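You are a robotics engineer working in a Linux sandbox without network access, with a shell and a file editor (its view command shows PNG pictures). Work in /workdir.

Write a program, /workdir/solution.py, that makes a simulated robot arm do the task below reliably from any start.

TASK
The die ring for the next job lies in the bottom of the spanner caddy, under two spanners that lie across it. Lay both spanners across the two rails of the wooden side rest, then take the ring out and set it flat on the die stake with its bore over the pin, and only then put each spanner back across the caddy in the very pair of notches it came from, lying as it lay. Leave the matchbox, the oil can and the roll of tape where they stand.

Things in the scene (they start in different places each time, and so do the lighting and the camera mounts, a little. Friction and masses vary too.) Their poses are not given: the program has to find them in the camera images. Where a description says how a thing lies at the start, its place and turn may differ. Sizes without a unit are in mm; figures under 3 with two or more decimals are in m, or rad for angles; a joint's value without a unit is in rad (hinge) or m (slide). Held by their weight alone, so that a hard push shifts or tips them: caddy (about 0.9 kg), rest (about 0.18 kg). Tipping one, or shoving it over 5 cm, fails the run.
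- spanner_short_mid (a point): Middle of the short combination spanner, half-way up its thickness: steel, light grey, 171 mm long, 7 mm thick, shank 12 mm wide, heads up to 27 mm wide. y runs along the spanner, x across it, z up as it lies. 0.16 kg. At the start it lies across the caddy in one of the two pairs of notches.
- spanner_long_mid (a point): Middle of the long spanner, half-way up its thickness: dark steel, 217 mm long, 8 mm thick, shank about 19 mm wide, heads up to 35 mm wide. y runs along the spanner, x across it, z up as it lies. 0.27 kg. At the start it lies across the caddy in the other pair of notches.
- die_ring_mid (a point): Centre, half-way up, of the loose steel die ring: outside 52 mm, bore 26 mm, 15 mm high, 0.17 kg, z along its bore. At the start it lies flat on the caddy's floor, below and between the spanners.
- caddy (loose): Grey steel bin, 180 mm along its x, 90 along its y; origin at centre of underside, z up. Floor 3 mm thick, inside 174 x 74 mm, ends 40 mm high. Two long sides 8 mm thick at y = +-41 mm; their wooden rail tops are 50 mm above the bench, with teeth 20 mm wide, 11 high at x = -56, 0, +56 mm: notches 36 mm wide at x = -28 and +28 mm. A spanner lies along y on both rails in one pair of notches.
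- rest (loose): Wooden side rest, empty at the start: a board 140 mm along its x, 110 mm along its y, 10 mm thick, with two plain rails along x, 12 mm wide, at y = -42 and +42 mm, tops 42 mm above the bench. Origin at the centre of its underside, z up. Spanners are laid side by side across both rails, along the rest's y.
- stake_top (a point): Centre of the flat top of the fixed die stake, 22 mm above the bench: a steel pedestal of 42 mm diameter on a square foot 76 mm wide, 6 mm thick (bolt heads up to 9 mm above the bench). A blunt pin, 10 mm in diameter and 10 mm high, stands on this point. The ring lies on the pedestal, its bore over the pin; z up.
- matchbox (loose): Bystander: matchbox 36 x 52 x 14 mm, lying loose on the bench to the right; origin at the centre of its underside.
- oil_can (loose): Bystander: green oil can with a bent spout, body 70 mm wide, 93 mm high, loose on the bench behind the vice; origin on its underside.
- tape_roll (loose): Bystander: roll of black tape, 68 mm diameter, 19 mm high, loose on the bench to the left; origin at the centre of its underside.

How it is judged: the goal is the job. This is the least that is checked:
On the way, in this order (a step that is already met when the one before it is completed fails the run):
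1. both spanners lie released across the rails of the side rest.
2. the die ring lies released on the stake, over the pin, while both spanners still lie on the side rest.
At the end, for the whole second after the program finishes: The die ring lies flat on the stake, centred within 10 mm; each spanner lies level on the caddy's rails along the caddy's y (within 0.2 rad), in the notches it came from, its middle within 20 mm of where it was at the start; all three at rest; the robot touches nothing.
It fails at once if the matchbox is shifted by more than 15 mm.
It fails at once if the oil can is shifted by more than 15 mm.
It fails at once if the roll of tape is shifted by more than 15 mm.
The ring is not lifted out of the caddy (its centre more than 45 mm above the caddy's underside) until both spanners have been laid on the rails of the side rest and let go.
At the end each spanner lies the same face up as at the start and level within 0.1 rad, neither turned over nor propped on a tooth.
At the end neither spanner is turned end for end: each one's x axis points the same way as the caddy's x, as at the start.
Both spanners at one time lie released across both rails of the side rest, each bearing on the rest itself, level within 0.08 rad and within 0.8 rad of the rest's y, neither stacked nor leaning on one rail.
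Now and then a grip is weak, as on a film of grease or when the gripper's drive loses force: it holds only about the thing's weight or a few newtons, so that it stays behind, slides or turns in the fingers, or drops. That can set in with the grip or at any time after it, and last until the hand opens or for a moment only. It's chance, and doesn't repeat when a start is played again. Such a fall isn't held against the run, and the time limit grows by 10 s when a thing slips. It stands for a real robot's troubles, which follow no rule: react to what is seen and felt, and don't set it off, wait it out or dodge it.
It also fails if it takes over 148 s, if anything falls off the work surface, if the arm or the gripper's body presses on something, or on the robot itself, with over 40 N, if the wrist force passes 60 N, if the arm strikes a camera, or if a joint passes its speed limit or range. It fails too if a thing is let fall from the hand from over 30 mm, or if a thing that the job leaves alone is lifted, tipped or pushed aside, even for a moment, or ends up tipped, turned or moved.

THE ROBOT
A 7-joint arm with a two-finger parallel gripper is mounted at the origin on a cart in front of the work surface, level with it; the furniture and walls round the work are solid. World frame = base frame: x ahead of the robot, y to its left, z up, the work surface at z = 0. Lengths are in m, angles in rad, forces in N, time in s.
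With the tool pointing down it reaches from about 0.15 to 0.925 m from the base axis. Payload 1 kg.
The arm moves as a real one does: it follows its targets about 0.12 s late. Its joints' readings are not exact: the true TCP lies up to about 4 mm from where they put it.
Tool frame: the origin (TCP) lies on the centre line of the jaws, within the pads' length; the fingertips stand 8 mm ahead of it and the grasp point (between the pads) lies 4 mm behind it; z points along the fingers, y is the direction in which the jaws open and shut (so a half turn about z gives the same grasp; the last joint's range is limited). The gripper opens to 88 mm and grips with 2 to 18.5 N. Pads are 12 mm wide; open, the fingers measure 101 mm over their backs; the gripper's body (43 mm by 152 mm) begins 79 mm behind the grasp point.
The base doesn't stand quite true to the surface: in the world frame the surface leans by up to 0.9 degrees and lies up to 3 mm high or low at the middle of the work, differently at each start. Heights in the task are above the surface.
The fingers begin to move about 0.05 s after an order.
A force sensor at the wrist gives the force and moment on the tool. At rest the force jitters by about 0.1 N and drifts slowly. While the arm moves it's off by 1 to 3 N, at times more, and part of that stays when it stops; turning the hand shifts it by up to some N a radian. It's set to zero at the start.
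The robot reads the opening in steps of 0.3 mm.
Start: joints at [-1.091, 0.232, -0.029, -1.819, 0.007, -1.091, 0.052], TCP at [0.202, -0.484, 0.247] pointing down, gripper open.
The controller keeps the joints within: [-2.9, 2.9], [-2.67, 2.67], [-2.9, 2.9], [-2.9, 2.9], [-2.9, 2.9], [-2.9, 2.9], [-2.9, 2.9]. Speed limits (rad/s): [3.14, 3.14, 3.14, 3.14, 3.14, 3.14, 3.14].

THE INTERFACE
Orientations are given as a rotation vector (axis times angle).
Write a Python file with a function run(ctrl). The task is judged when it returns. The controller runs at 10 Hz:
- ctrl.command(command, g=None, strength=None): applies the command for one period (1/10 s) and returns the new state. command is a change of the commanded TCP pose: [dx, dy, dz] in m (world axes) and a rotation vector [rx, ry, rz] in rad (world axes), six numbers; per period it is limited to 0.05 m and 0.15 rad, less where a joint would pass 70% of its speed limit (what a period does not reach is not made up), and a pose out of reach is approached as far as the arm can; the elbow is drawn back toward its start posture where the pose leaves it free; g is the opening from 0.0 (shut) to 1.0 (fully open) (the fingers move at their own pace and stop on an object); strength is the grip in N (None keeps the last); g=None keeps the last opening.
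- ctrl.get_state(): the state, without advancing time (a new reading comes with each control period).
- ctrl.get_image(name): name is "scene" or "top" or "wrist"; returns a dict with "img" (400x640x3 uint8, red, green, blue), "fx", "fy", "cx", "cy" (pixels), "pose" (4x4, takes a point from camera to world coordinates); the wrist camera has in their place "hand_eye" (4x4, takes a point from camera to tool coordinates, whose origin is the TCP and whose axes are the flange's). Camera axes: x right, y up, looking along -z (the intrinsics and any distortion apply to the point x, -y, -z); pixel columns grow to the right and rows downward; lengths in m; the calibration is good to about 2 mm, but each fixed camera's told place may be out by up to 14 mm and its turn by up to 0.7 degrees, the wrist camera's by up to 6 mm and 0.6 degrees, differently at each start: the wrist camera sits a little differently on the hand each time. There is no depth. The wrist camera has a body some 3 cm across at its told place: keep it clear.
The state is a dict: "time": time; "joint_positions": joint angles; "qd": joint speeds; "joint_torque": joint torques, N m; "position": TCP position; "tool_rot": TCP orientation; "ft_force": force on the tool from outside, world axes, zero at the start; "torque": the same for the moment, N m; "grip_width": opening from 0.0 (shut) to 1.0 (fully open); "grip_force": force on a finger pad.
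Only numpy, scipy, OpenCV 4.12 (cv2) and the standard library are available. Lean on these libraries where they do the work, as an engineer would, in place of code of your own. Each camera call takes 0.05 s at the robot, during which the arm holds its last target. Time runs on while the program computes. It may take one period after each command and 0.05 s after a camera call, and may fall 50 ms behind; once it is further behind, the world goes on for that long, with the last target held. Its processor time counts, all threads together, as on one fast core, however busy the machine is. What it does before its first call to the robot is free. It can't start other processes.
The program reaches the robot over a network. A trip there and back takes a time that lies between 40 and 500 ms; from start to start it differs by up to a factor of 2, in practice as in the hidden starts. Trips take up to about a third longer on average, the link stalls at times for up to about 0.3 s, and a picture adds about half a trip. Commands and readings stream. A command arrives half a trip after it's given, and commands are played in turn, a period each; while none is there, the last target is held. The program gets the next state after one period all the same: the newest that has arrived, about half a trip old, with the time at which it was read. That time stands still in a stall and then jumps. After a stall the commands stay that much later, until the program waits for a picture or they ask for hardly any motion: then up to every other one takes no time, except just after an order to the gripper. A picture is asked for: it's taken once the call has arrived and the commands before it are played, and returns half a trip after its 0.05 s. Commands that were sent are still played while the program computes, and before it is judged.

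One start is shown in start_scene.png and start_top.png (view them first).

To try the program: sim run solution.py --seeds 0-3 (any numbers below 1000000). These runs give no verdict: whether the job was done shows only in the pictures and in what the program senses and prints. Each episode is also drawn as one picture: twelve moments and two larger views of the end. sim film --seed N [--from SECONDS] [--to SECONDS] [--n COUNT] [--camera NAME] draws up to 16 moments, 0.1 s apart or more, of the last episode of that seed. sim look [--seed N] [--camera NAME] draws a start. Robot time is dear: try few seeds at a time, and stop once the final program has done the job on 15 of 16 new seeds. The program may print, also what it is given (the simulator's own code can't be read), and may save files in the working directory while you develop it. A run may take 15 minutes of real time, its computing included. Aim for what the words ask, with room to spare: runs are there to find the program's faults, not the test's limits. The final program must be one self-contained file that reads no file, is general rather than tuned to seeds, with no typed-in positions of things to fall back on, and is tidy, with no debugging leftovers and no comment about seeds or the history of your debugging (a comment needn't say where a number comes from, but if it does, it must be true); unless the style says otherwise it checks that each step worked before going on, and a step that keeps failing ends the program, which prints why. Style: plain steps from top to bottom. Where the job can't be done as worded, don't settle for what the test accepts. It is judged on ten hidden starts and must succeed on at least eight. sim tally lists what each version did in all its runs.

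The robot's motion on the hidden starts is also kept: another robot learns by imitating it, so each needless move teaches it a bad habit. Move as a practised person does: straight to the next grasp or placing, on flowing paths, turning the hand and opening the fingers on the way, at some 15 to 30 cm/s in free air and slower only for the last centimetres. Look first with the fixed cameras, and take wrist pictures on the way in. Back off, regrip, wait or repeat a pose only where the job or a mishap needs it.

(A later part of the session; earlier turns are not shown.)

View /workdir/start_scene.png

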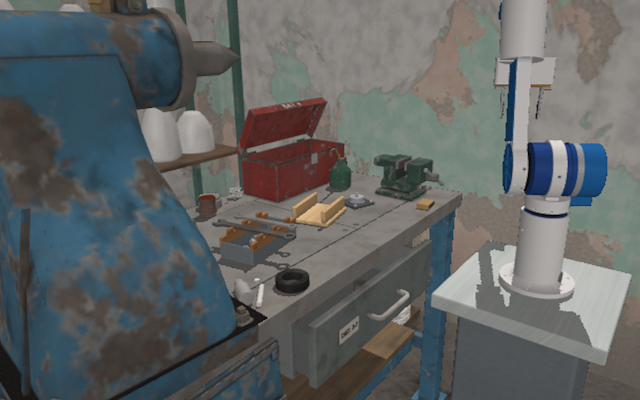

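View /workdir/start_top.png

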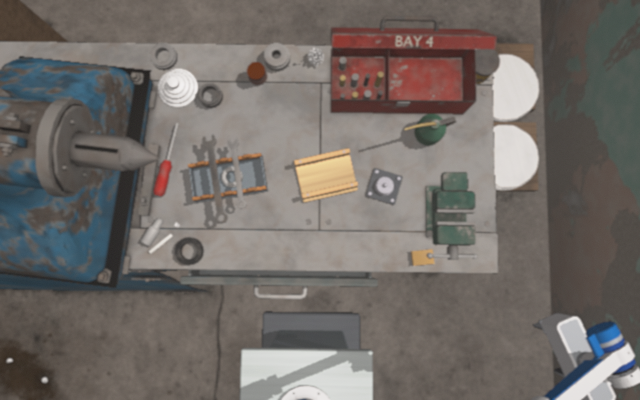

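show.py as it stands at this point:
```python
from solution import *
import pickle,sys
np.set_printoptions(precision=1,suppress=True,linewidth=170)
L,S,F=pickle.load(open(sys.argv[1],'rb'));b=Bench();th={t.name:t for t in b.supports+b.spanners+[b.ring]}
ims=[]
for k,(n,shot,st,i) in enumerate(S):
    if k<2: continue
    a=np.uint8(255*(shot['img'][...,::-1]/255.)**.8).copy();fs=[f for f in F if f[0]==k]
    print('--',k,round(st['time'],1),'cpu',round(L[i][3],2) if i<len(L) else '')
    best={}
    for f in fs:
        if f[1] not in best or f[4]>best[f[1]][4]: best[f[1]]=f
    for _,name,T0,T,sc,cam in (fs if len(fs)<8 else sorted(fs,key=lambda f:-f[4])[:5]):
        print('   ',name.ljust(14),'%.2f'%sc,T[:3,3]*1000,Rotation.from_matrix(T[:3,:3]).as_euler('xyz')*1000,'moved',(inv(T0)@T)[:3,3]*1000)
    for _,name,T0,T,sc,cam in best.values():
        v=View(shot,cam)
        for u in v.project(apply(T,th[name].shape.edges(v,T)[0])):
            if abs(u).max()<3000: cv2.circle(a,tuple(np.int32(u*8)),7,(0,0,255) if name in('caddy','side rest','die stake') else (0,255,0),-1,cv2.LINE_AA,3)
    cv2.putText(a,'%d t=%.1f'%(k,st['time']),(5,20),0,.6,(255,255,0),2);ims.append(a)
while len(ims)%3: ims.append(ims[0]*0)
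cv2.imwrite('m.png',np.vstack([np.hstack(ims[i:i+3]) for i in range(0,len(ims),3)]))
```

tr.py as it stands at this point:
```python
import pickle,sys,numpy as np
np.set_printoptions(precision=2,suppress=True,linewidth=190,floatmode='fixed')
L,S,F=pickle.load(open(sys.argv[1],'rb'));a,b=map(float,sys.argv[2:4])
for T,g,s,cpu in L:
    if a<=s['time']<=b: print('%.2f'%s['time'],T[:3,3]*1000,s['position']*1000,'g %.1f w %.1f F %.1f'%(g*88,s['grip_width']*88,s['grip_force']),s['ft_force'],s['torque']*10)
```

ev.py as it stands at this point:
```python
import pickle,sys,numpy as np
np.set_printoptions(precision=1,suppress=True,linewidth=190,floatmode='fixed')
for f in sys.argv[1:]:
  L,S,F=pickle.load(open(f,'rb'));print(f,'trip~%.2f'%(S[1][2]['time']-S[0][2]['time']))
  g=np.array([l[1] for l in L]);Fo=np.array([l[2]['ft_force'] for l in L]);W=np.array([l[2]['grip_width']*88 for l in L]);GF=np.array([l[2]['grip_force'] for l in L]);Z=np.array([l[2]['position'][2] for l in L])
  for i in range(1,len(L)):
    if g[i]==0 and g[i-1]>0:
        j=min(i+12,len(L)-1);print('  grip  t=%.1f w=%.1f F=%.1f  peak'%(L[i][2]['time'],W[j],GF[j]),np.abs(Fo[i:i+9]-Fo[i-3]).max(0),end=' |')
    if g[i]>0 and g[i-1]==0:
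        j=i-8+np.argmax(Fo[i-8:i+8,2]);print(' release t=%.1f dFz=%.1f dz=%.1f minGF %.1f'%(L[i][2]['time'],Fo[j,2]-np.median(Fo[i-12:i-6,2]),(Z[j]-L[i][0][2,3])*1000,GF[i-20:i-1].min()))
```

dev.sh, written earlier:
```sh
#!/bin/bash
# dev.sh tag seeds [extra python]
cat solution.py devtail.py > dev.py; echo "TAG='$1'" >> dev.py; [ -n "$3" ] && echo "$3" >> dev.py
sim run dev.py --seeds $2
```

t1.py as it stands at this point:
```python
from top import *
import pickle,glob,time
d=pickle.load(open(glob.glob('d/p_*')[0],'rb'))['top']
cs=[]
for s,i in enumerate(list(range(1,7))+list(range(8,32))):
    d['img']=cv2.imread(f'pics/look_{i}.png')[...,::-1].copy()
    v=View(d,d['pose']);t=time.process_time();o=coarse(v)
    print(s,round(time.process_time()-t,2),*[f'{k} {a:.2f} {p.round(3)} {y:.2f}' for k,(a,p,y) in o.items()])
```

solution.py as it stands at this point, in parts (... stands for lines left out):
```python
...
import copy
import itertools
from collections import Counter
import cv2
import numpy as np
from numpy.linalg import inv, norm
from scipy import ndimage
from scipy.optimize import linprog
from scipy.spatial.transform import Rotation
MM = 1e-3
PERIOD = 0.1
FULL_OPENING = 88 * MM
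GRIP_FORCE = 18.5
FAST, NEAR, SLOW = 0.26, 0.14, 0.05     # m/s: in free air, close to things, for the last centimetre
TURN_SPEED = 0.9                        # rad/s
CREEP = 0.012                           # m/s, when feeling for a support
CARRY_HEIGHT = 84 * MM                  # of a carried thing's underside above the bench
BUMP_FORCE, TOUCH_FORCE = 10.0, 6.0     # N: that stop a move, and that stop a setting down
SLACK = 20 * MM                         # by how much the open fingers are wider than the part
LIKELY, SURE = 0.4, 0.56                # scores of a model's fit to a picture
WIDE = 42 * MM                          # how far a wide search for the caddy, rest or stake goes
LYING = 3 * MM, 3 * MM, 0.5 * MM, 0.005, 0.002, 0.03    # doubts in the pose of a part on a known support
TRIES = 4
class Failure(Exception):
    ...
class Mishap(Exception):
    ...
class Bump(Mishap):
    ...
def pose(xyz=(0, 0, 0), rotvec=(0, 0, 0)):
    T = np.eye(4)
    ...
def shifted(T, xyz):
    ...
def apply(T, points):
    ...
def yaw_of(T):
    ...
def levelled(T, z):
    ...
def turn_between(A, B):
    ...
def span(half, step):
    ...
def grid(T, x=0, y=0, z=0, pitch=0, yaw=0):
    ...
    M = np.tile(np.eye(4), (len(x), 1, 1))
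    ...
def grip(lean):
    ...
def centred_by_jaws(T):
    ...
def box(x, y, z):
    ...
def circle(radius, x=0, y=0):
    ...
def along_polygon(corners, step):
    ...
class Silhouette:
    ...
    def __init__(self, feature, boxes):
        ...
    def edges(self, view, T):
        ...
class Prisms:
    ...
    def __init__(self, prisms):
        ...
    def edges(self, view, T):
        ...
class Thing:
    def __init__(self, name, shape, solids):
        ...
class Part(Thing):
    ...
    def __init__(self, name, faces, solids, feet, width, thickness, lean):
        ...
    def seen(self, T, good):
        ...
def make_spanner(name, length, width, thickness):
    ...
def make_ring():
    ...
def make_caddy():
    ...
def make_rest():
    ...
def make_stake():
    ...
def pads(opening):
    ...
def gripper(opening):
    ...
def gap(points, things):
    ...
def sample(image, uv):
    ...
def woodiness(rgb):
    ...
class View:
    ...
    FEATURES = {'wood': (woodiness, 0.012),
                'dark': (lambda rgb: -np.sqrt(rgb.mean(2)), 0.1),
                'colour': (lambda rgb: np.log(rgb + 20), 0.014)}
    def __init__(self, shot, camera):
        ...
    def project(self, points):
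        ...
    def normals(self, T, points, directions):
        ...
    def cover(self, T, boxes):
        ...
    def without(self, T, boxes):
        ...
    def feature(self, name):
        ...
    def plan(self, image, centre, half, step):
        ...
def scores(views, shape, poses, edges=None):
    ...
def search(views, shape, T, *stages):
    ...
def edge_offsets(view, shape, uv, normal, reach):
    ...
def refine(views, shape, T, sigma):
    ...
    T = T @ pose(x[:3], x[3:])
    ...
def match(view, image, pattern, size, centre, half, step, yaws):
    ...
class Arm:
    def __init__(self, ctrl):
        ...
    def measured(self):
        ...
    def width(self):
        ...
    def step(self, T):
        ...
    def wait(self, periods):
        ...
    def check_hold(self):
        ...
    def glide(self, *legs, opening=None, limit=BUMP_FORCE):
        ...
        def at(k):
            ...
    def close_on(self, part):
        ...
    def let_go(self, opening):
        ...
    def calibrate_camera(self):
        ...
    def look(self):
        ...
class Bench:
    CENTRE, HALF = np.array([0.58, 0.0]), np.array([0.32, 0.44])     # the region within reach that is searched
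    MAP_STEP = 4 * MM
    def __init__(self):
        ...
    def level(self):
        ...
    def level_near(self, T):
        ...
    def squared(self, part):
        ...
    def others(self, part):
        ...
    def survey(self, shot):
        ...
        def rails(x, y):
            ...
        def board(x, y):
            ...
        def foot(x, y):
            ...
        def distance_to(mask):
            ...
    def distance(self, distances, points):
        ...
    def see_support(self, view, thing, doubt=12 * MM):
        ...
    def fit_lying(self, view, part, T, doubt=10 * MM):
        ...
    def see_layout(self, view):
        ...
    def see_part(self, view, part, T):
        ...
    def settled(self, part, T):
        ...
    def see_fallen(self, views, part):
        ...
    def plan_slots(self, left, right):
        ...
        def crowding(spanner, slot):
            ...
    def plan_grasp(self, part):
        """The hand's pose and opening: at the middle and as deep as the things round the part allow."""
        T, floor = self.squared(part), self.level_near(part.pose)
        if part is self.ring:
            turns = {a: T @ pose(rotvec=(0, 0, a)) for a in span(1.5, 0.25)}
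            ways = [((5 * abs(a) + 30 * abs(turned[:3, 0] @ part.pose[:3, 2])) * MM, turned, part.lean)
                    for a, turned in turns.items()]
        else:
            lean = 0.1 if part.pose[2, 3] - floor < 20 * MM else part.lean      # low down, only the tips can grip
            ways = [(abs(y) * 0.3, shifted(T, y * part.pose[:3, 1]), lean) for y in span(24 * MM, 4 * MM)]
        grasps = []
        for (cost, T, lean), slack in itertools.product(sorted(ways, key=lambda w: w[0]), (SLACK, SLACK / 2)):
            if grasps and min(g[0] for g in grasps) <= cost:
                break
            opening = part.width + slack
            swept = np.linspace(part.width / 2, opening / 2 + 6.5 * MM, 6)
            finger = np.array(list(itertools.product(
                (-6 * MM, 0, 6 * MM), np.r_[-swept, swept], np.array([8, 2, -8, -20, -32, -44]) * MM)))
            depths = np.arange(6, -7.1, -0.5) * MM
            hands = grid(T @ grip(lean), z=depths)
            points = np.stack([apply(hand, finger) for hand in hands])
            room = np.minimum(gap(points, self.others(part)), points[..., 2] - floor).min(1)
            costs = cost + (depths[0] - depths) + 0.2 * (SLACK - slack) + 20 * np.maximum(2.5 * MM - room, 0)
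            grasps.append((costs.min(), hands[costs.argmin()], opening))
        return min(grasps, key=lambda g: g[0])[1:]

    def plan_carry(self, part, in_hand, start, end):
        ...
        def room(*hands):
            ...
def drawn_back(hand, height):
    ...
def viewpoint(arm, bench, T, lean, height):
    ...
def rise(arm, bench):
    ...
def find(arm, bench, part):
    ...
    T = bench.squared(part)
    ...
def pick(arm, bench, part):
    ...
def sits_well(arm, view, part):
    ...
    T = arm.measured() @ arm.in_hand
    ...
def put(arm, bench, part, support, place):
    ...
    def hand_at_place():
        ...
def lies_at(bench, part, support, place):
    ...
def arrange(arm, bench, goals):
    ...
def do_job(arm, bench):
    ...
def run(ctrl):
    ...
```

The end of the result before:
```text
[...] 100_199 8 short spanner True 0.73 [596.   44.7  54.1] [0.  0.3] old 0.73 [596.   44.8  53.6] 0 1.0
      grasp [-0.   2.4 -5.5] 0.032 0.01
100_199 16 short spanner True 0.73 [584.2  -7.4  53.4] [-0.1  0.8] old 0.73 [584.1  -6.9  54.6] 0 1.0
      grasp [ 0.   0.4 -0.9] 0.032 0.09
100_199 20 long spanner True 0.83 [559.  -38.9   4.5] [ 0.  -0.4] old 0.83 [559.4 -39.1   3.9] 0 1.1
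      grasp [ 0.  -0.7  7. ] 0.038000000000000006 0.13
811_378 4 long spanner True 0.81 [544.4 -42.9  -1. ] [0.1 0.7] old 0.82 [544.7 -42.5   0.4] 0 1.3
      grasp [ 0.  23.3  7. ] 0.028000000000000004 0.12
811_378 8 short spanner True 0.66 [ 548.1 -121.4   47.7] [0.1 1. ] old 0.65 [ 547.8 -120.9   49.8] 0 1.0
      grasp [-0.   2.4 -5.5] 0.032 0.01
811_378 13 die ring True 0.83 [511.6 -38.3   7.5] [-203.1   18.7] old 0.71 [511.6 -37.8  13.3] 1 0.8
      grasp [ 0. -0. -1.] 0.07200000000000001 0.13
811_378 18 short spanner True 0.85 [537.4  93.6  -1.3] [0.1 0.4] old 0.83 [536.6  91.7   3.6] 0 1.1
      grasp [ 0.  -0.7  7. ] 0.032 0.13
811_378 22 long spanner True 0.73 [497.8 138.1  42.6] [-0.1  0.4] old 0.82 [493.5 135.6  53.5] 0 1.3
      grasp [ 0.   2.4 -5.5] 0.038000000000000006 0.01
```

```bash
cd /workdir; python3 - <<'E'
s=open('solution.py').read()
s=s.replace("depths = np.arange(6, -7.1, -0.5) * MM","depths = np.arange(6, -8.1, -0.5) * MM")
s=s.replace("points[..., 2] - floor).min(1)","points[..., 2] - floor + 1.5 * MM).min(1)")
s=s.replace("abs(y) * 0.3, shifted","abs(y) * 0.5, shifted")
open('solution.py','w').write(s)
E
for s in $(seq 100 149); do f=$(sim look --seed $s --camera top | cut -d' ' -f2); cp $f d/t$s.png; done
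cat > t16.py <<'E'
from solution import *
import pickle,glob
np.set_printoptions(precision=0,suppress=True,linewidth=200)
L,S,F=pickle.load(open('d/r_a_047_243.pkl','rb'));a=View(S[3][1],[x for x in F if x[0]==3][0][5]);HE=inv(pose(S[3][2]['position'],S[3][2]['tool_rot']))@a.pose
o,log,pics=pickle.load(open(sorted(glob.glob('d/q_*'))[0],'rb'));_,im,st=pics[6];c=View(im,pose(st['position'],st['tool_rot'])@HE)
X=cv2.triangulatePoints(a.P,c.P,np.array([582.,60]),np.array([490.,188]))[:,0];X=X[:3]/X[3];print('tip',X*1000,a.project(X),c.project(X))
d=S[0][1];res=[]
for name in [f'pics/look_{i}.png' for i in list(range(1,7))+list(range(8,32))]+[f'd/t{s}.png' for s in range(100,150)]:
    d['img']=cv2.imread(name)[...,::-1].copy();b=Bench();b.survey(d);v=View(d,d['pose'])
    C=(.68,-.29,.04);p=v.plan(v.rgb,C,(.11,.11),.002);r,g,bl=cv2.split(p);gr=np.float32((g-r)/(r+g+bl+30)).clip(-.01,.06)
    _,_,x,y=match(v,np.float32(((v.rgb[...,1]-v.rgb[...,0])/(v.rgb.sum(2)+30)).clip(-.02,.06)),lambda x,y:np.hypot(x,y)<35,.046,C,(.11,.12),.002,[0])
    w=woodiness(v.rgb);best=(-9,)
    for th in np.arange(0,6.28,.04):
      for off in(-.004,0,.004):
        u=np.array([np.cos(th),np.sin(th),0]);n=np.array([-u[1],u[0],0]);P=np.array([x,y,.118])+np.outer(np.linspace(.012,.06,14),u)+off*n
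        f=lambda P:sample(w,v.project(P)[None]).mean();sc=f(P)-max(f(P+.007*n),f(P-.007*n))
        if sc>best[0]: best=(sc,th,u,off*n)
    sp=np.array([x,y,0])+best[3]+np.outer(np.linspace(0,.066,12),best[2]);sp[:,2]=np.interp(np.linspace(0,1,12),[0,.4,1],[.1,.122,.134])
    for s_,xx in zip(b.spanners,(-.028,.028)): s_.pose=b.caddy.pose@pose((xx,0,.054))
    sl=b.plan_slots(*b.spanners);body=Thing('b',None,[box((-21.5,21.5),(-76,76),(-150,-83))]);out=[]
    for T,lean,dp in [(b.spanners[1].pose,.42,.006),(b.caddy.pose@pose((.005,0,.0105)),.2,-.003)]+[(b.rest.pose@sl[s_],.42,.006) for s_ in b.spanners]+[(levelled(pose(b.stake.pose[:3,3],(0,0,yaw_of(b.caddy.pose))),.0295),.2,-.003)]:
        body.pose=T@grip(lean)@pose((0,0,dp));out.append(gap(sp,[body]).min()*1000-3)
    vice=b.distance(b.to_green,apply(body.pose,body.solids[0])).min()*1000
    res.append((min(out),name,np.array(out),round(best[1],2),sp[-1]*1000,round(vice)))
print(res[0])
for r in sorted(res,key=lambda r:r[0])[:12]: print(r[1:])
print(sorted(r[-1] for r in res)[:8])
E
python3 t16.py
```

```text
tip [ 676. -222.  142.] [582.  60.] [490. 188.]
(np.float64(55.65404244000083), 'pics/look_1.png', array([210., 220.,  77.,  56., 363.]), np.float64(1.6), array([ 688., -242.,  134.]), 300)
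('pics/look_19.png', array([ 23.,  -3., 375., 336., 163.]), np.float64(5.32), array([ 666., -272.,  134.]), 174)
('d/t132.png', array([ 11.,  31., 350., 304., 272.]), np.float64(2.2), array([ 654., -223.,  134.]), 242)
('pics/look_12.png', array([195., 218.,  55.,  12., 334.]), np.float64(2.28), array([ 641., -214.,  134.]), 315)
('d/t120.png', array([220., 238.,  29.,  17., 119.]), np.float64(1.8), array([ 673., -264.,  134.]), 41)
('pics/look_31.png', array([248., 268.,  64.,  20., 342.]), np.float64(2.08), array([ 626., -308.,  134.]), 272)
('d/t121.png', array([378., 401.,  67.,  24., 252.]), np.float64(2.12), array([ 664., -286.,  134.]), 178)
('pics/look_25.png', array([349., 364.,  61.,  27., 189.]), np.float64(1.68), array([ 671., -232.,  134.]), 146)
('pics/look_6.png', array([199., 213.,  51.,  35., 203.]), np.float64(1.72), array([ 690., -279.,  134.]), 86)
('pics/look_27.png', array([179., 198.,  62.,  36., 243.]), np.float64(1.8), array([ 659., -209.,  134.]), 202)
('d/t145.png', array([288., 297.,  90.,  46., 168.]), np.float64(1.88), array([ 676., -205.,  134.]), 44)
('d/t137.png', array([238., 239.,  89.,  52., 382.]), np.float64(1.56), array([ 711., -266.,  134.]), 362)
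('d/t149.png', array([310., 333.,  93.,  52., 233.]), np.float64(2.08), array([ 622., -228.,  134.]), 235)
[34, 41, 44, 49, 51, 58, 59, 68]
```

```bash
cd /workdir; ./dev.sh e 17,132,9 '
def INJECT(s,g,st):
    if s.n==1: return g,2.
    k={2:7,4:15,6:16,8:19}.get(s.n)
    if k and k<=s.since<k+2: return ((_ARM.held.width if _ARM.held else .02)+.005)/.088,st
    if s.n==10 and s.since>9: return g,2.
    return g,st'
```

```text
seed 17: ran (65.06 s, 4.65 s of it while the program computed)
  peaks (forces smoothed over 0.04 s; joint_speed as a share of its limit): {'wrist_N': 15.8, 'joint_speed': 0.49}
  printed:
    the grip on the long spanner feels weak
    6.4 s: the long spanner slipped out of the fingers
    20.6 s: the short spanner slipped out of the fingers
    29.5 s: both spanners lie on the rest
    35.0 s: the die ring slipped out of the fingers
    44.1 s: the ring lies on the stake
    48.4 s: the short spanner slipped out of the fingers
    63.6 s: both spanners are back in their notches
      die ring: 2.1 mm from its place
      short spanner: 1.3 mm from its place
      long spanner: 2.6 mm from its place
    /workdir/d/r_e_865_297.pkl
seed 132: ran (63.31 s, 4.34 s of it while the program computed)
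  peaks (forces smoothed over 0.04 s; joint_speed as a share of its limit): {'wrist_N': 10.07, 'joint_speed': 0.36}
  printed:
    the grip on the short spanner feels weak
    6.8 s: the short spanner slipped out of the fingers
    18.5 s: the long spanner slipped out of the fingers
    27.7 s: both spanners lie on the rest
    33.1 s: the die ring slipped out of the fingers
    42.6 s: the ring lies on the stake
    46.6 s: the long spanner slipped out of the fingers
    61.9 s: both spanners are back in their notches
      die ring: 1.3 mm from its place
      long spanner: 1.5 mm from its place
      short spanner: 1.5 mm from its place
    /workdir/d/r_e_873_239.pkl
seed 9: ran (38.0 s, 4.39 s of it while the program computed)
  peaks (forces smoothed over 0.04 s; joint_speed as a share of its limit): {'wrist_N': 3.32, 'joint_speed': 0.4}
  printed:
    the grip on the short spanner feels weak
    6.7 s: the short spanner slipped out of the fingers
    17.1 s: the long spanner slipped out of the fingers
    22.4 s: the fingers missed the long spanner
    27.8 s: the fingers missed the long spanner
    33.1 s: the fingers missed the long spanner
    stopped: the long spanner is not on the side rest after 4 tries
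    /workdir/d/r_e_917_176.pkl
seed 9 drawn, picture: /workdir/pics/film_17_9.png
seed 17 drawn, picture: /workdir/pics/film_17_17.png
seed 132 drawn, picture: /workdir/pics/film_17_132.png
3 run
```

```bash
cd /workdir; python3 show.py d/r_e_917_176.pkl | cut -c1-100; python3 tr.py d/r_e_917_176.pkl 21.3 22.8; python3 ev.py d/r_e_865*
```

View /workdir/m.png

```text
-- 2 3.1 cpu 0.25
    caddy          0.63 [572.9 -55.1  -1.3] [   -0.4     0.2 -1414.5] moved [ 0.5 -0.3 -1.3]
    long spanner   0.49 [549.6 -30.4  52.7] [   -0.6     0.1 -1443.2] moved [-0.  -0.2 -0. ]
    short spanner  0.45 [555.6 -83.3  52.2] [   -0.3     0.2 -1431.7] moved [-1.   0.5  0. ]
    long spanner   0.85 [572.2 -82.4  52.6] [    0.1     0.2 -1430.8] moved [-0.3 -0.  -0. ]
    short spanner  0.79 [570.2 -25.9  52. ] [   -0.7     0.1 -1428.2] moved [ 0.3  0.8 -0.2]
-- 3 8.3 cpu 0.09
    caddy          0.64 [572.6 -53.5  -2.1] [    4.1     0.9 -1410.8] moved [ 0.4 -0.1 -0.7]
    long spanner   0.83 [571.6 -80.8  52.6] [    0.4     0.3 -1429.6] moved [-0.1 -0.4 -0.1]
    short spanner  0.75 [561.7 -25.1  52. ] [   -0.1     0.  -1429.6] moved [ 0.6 -0.4 -0. ]
-- 4 11.2 cpu 0.06
    side rest      0.62 [678.3 109.1  -5.1] [    0.7     0.8 -1330.1] moved [-0.3  0.1 -0.7]
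-- 5 13.6 cpu 0.09
    side rest      0.60 [677.7 110.6  -5.5] [   -0.6    -0.6 -1330.1] moved [ 0.4 -0.2 -0.4]
    short spanner  0.73 [677.8 116.3  40. ] [   -0.4    -0.8 -1634. ] moved [0.3 0.8 0. ]
-- 6 17.1 cpu 0.0
-- 7 18.4 cpu 0.08
    side rest      0.63 [679.  110.1  -5. ] [   -0.2     0.1 -1326.6] moved [-0.2 -0.6  0.5]
    short spanner  0.76 [678.9 116.3  40. ] [   -0.6    -0.8 -1627.9] moved [-0.1  0.1 -0.1]
-- 8 19.3 cpu 1.6
    long spanner   0.50 [716.7 -27.3  16. ] [   58.4   -57.7 -1577.5] moved [ 0.9 -0.8 -4. ]
    long spanner   0.50 [721.8 -32.5   2.6] [   -1.6  -117.2 -1579. ] moved [ 0.2  0.6 -0.3]
    long spanner   0.49 [698.4  -6.4  76.1] [    8.2   -43.2 -1578.3] moved [-1.5  0.2  6.2]
    long spanner   0.46 [721.7 -32.1   0.5] [    0.4    -0.1 -1582.4] moved [-1.1 -0.1 -0.2]
    long spanner   0.43 [720.3 -30.2   2.9] [  -20.4    -0.1 -1587.7] moved [0.5 0.7 0.1]
-- 9 24.3 cpu 0.02
    long spanner   0.34 [723.9 -33.3   0.5] [   -0.2     0.  -1575.4] moved [ 0.4  0.2 -0.1]
-- 10 25.2 cpu 1.76
    long spanner   0.43 [715.4 -30.4   9.2] [  167.2   -14.6 -1586. ] moved [-0.3 -1.1 -1.5]
    long spanner   0.41 [705.1 -33.   -6.5] [  270.5    -2.3 -1585.2] moved [ 0.6  0.2 -2.1]
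    long spanner   0.40 [714.6 -33.1   0.5] [   -0.4    -0.  -1579.8] moved [-0.5 -0.3 -0.2]
    long spanner   0.40 [693.9 -32.5   3. ] [  -21.1    -0.1 -1584.8] moved [ 0.4 -0.2 -0.2]
    long spanner   0.40 [714.  -33.1   0.5] [   -0.5    -0.  -1578.9] moved [ 0.3 -0.4 -0.3]
-- 11 29.6 cpu 0.03
    long spanner   0.37 [724.7 -33.5   0.6] [    0.     -0.  -1581.6] moved [-1.4  0.1  0. ]
-- 12 30.5 cpu 1.78
    long spanner   0.42 [724.4 -33.4   0.7] [   -0.2    -0.1 -1579.7] moved [ 0.3  0.5 -0.1]
    long spanner   0.42 [724.3 -33.5   0.7] [    0.2    -0.1 -1582.5] moved [-0.5  0.8 -0. ]
    long spanner   0.42 [724.7 -33.4   2.5] [  -19.5    -0.  -1584.1] moved [-0.5  0.4 -0.2]
    long spanner   0.41 [727.3 -19.8  77.7] [   20.4   -18.8 -1598.1] moved [0.2 0.  1.4]
    long spanner   0.40 [712.5 -33.2   2.7] [  -20.     -0.  -1581.4] moved [-0.   0.4 -0.3]
-- 13 35.0 cpu 0.03
    long spanner   0.34 [724.6 -33.4   0.7] [    0.1     0.  -1579.9] moved [-0.   0.2  0.1]
-- 14 35.9 cpu 
    long spanner   0.43 [713.3 -30.5  14.3] [  160.7    -6.2 -1583.2] moved [-0.2 -0.4 -0.4]
    long spanner   0.42 [691.  -31.2   3.2] [  -21.5    -0.4 -1609.5] moved [-0.1  0.5 -0.1]
    long spanner   0.42 [693.1 -33.    0.8] [   -0.     -0.1 -1581.7] moved [ 0.4 -0.5 -0.1]
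    long spanner   0.41 [698.6 -31.3   1.7] [  410.2    -3.  -1557.3] moved [ 0.2  0.4 -0.4]
    long spanner   0.40 [690.2 -29.7   3.1] [  -20.5     0.3 -1586.7] moved [-0.2  0.7 -0.1]
21.33 [704.63 -28.65  87.96] [663.94 -13.48 121.11] g 38.0 w 37.9 F 0.0 [-0.49 -1.04 -0.84] [ 0.01  0.82 -0.02]
21.43 [713.28 -31.60  75.37] [684.17 -20.96 105.32] g 38.0 w 37.9 F 0.0 [-0.84 -0.08 -0.01] [-0.18  0.45 -0.08]
21.53 [715.66 -31.99  60.99] [701.27 -27.47  90.86] g 38.0 w 37.9 F 0.0 [-0.54 -0.07 -0.59] [-0.08  0.14 -0.01]
21.63 [717.34 -32.01  44.23] [711.44 -31.37  77.27] g 38.0 w 37.9 F 0.0 [-0.68  0.22 -0.55] [-0.22  0.08 -0.02]
21.73 [719.03 -32.02  27.46] [714.72 -32.53  62.85] g 38.0 w 37.9 F 0.0 [-0.16  0.38 -0.18] [ 0.01  0.20 -0.11]
21.83 [720.39 -32.04  13.86] [716.84 -32.24  47.23] g 38.0 w 37.9 F 0.0 [-0.24  0.65  0.83] [0.03 0.29 0.05]
21.93 [721.05 -32.05   7.34] [719.18 -31.82  31.40] g 38.0 w 37.9 F 0.0 [-0.44  0.97  0.14] [-0.20  0.36  0.03]
22.03 [721.13 -32.05   6.51] [720.11 -31.67  17.46] g 0.0 w 37.9 F 0.0 [-0.08 -0.26  0.61] [-0.15  0.32 -0.04]
22.13 [721.13 -32.05   6.51] [720.43 -31.75   9.41] g 0.0 w 37.9 F 0.0 [-0.26  0.38 -0.11] [-0.06  0.30 -0.18]
22.23 [721.13 -32.05   6.51] [720.95 -31.92   7.40] g 0.0 w 33.9 F 0.0 [-0.42  0.51 -0.26] [-0.11  0.38 -0.08]
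22.33 [721.13 -32.05   6.51] [721.33 -32.04   7.32] g 0.0 w 17.6 F 0.0 [-0.50  0.46 -0.06] [0.06 0.41 0.04]
22.43 [721.13 -32.05   6.51] [721.25 -32.07   7.07] g 0.0 w 3.7 F 0.0 [-0.35  0.43 -0.16] [-0.12  0.36 -0.14]
22.53 [721.13 -32.05   6.51] [721.11 -32.07   6.79] g 38.0 w 0.3 F 0.0 [-0.27  0.51  0.04] [-0.08  0.25 -0.11]
22.63 [721.13 -32.05   6.51] [721.01 -32.08   6.56] g 38.0 w 0.3 F 0.0 [-0.25  0.59  0.10] [-0.05  0.45  0.04]
22.73 [721.13 -32.05   6.51] [720.94 -32.09   6.37] g 38.0 w 4.7 F 0.1 [-0.36  0.22  0.19] [-0.08  0.31 -0.09]
d/r_e_865_297.pkl trip~0.23
  grip  t=4.0 w=30.6 F=0.0  peak [1.5 1.9 1.9] | release t=4.5 dFz=1.0 dz=0.7 minGF 0.0
  grip  t=5.1 w=0.3 F=0.0  peak [0.7 0.9 4.0] | release t=5.7 dFz=0.5 dz=19.4 minGF 0.0
  grip  t=5.9 w=56.5 F=0.0  peak [0.8 1.2 4.2] | release t=6.5 dFz=1.1 dz=2.3 minGF 0.0
  grip  t=11.3 w=18.0 F=18.5  peak [1.0 1.6 3.8] | release t=14.8 dFz=5.8 dz=1.4 minGF 18.5
  grip  t=18.5 w=12.3 F=18.5  peak [0.6 2.0 2.3] | release t=19.9 dFz=2.2 dz=1.1 minGF 0.0
  grip  t=20.1 w=73.8 F=0.0  peak [1.0 1.8 3.5] | release t=20.7 dFz=2.8 dz=1.1 minGF 0.0
  grip  t=25.1 w=12.3 F=18.5  peak [ 6.1  8.7 15.5] | release t=28.2 dFz=1.6 dz=18.9 minGF 18.5
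  grip  t=32.8 w=50.5 F=18.5  peak [1.1 0.7 3.6] | release t=34.3 dFz=2.2 dz=0.9 minGF 0.0
  grip  t=34.5 w=88.1 F=0.0  peak [0.6 1.1 2.1] | release t=35.0 dFz=2.3 dz=0.9 minGF 0.0
  grip  t=39.6 w=50.5 F=18.4  peak [1.4 2.3 3.1] | release t=42.8 dFz=11.7 dz=2.1 minGF 18.4
  grip  t=45.6 w=12.3 F=18.5  peak [1.1 0.9 1.5] | release t=47.4 dFz=2.8 dz=1.9 minGF 0.0
  grip  t=47.6 w=86.1 F=0.0  peak [0.6 2.5 4.6] | release t=48.5 dFz=4.6 dz=1.9 minGF 0.0
  grip  t=52.5 w=12.3 F=18.5  peak [0.8 1.0 1.0] | release t=54.8 dFz=1.6 dz=1.0 minGF 18.5
  grip  t=58.3 w=18.3 F=2.0  peak [0.8 1.5 0.6] | release t=62.4 dFz=3.6 dz=18.3 minGF 2.0
```

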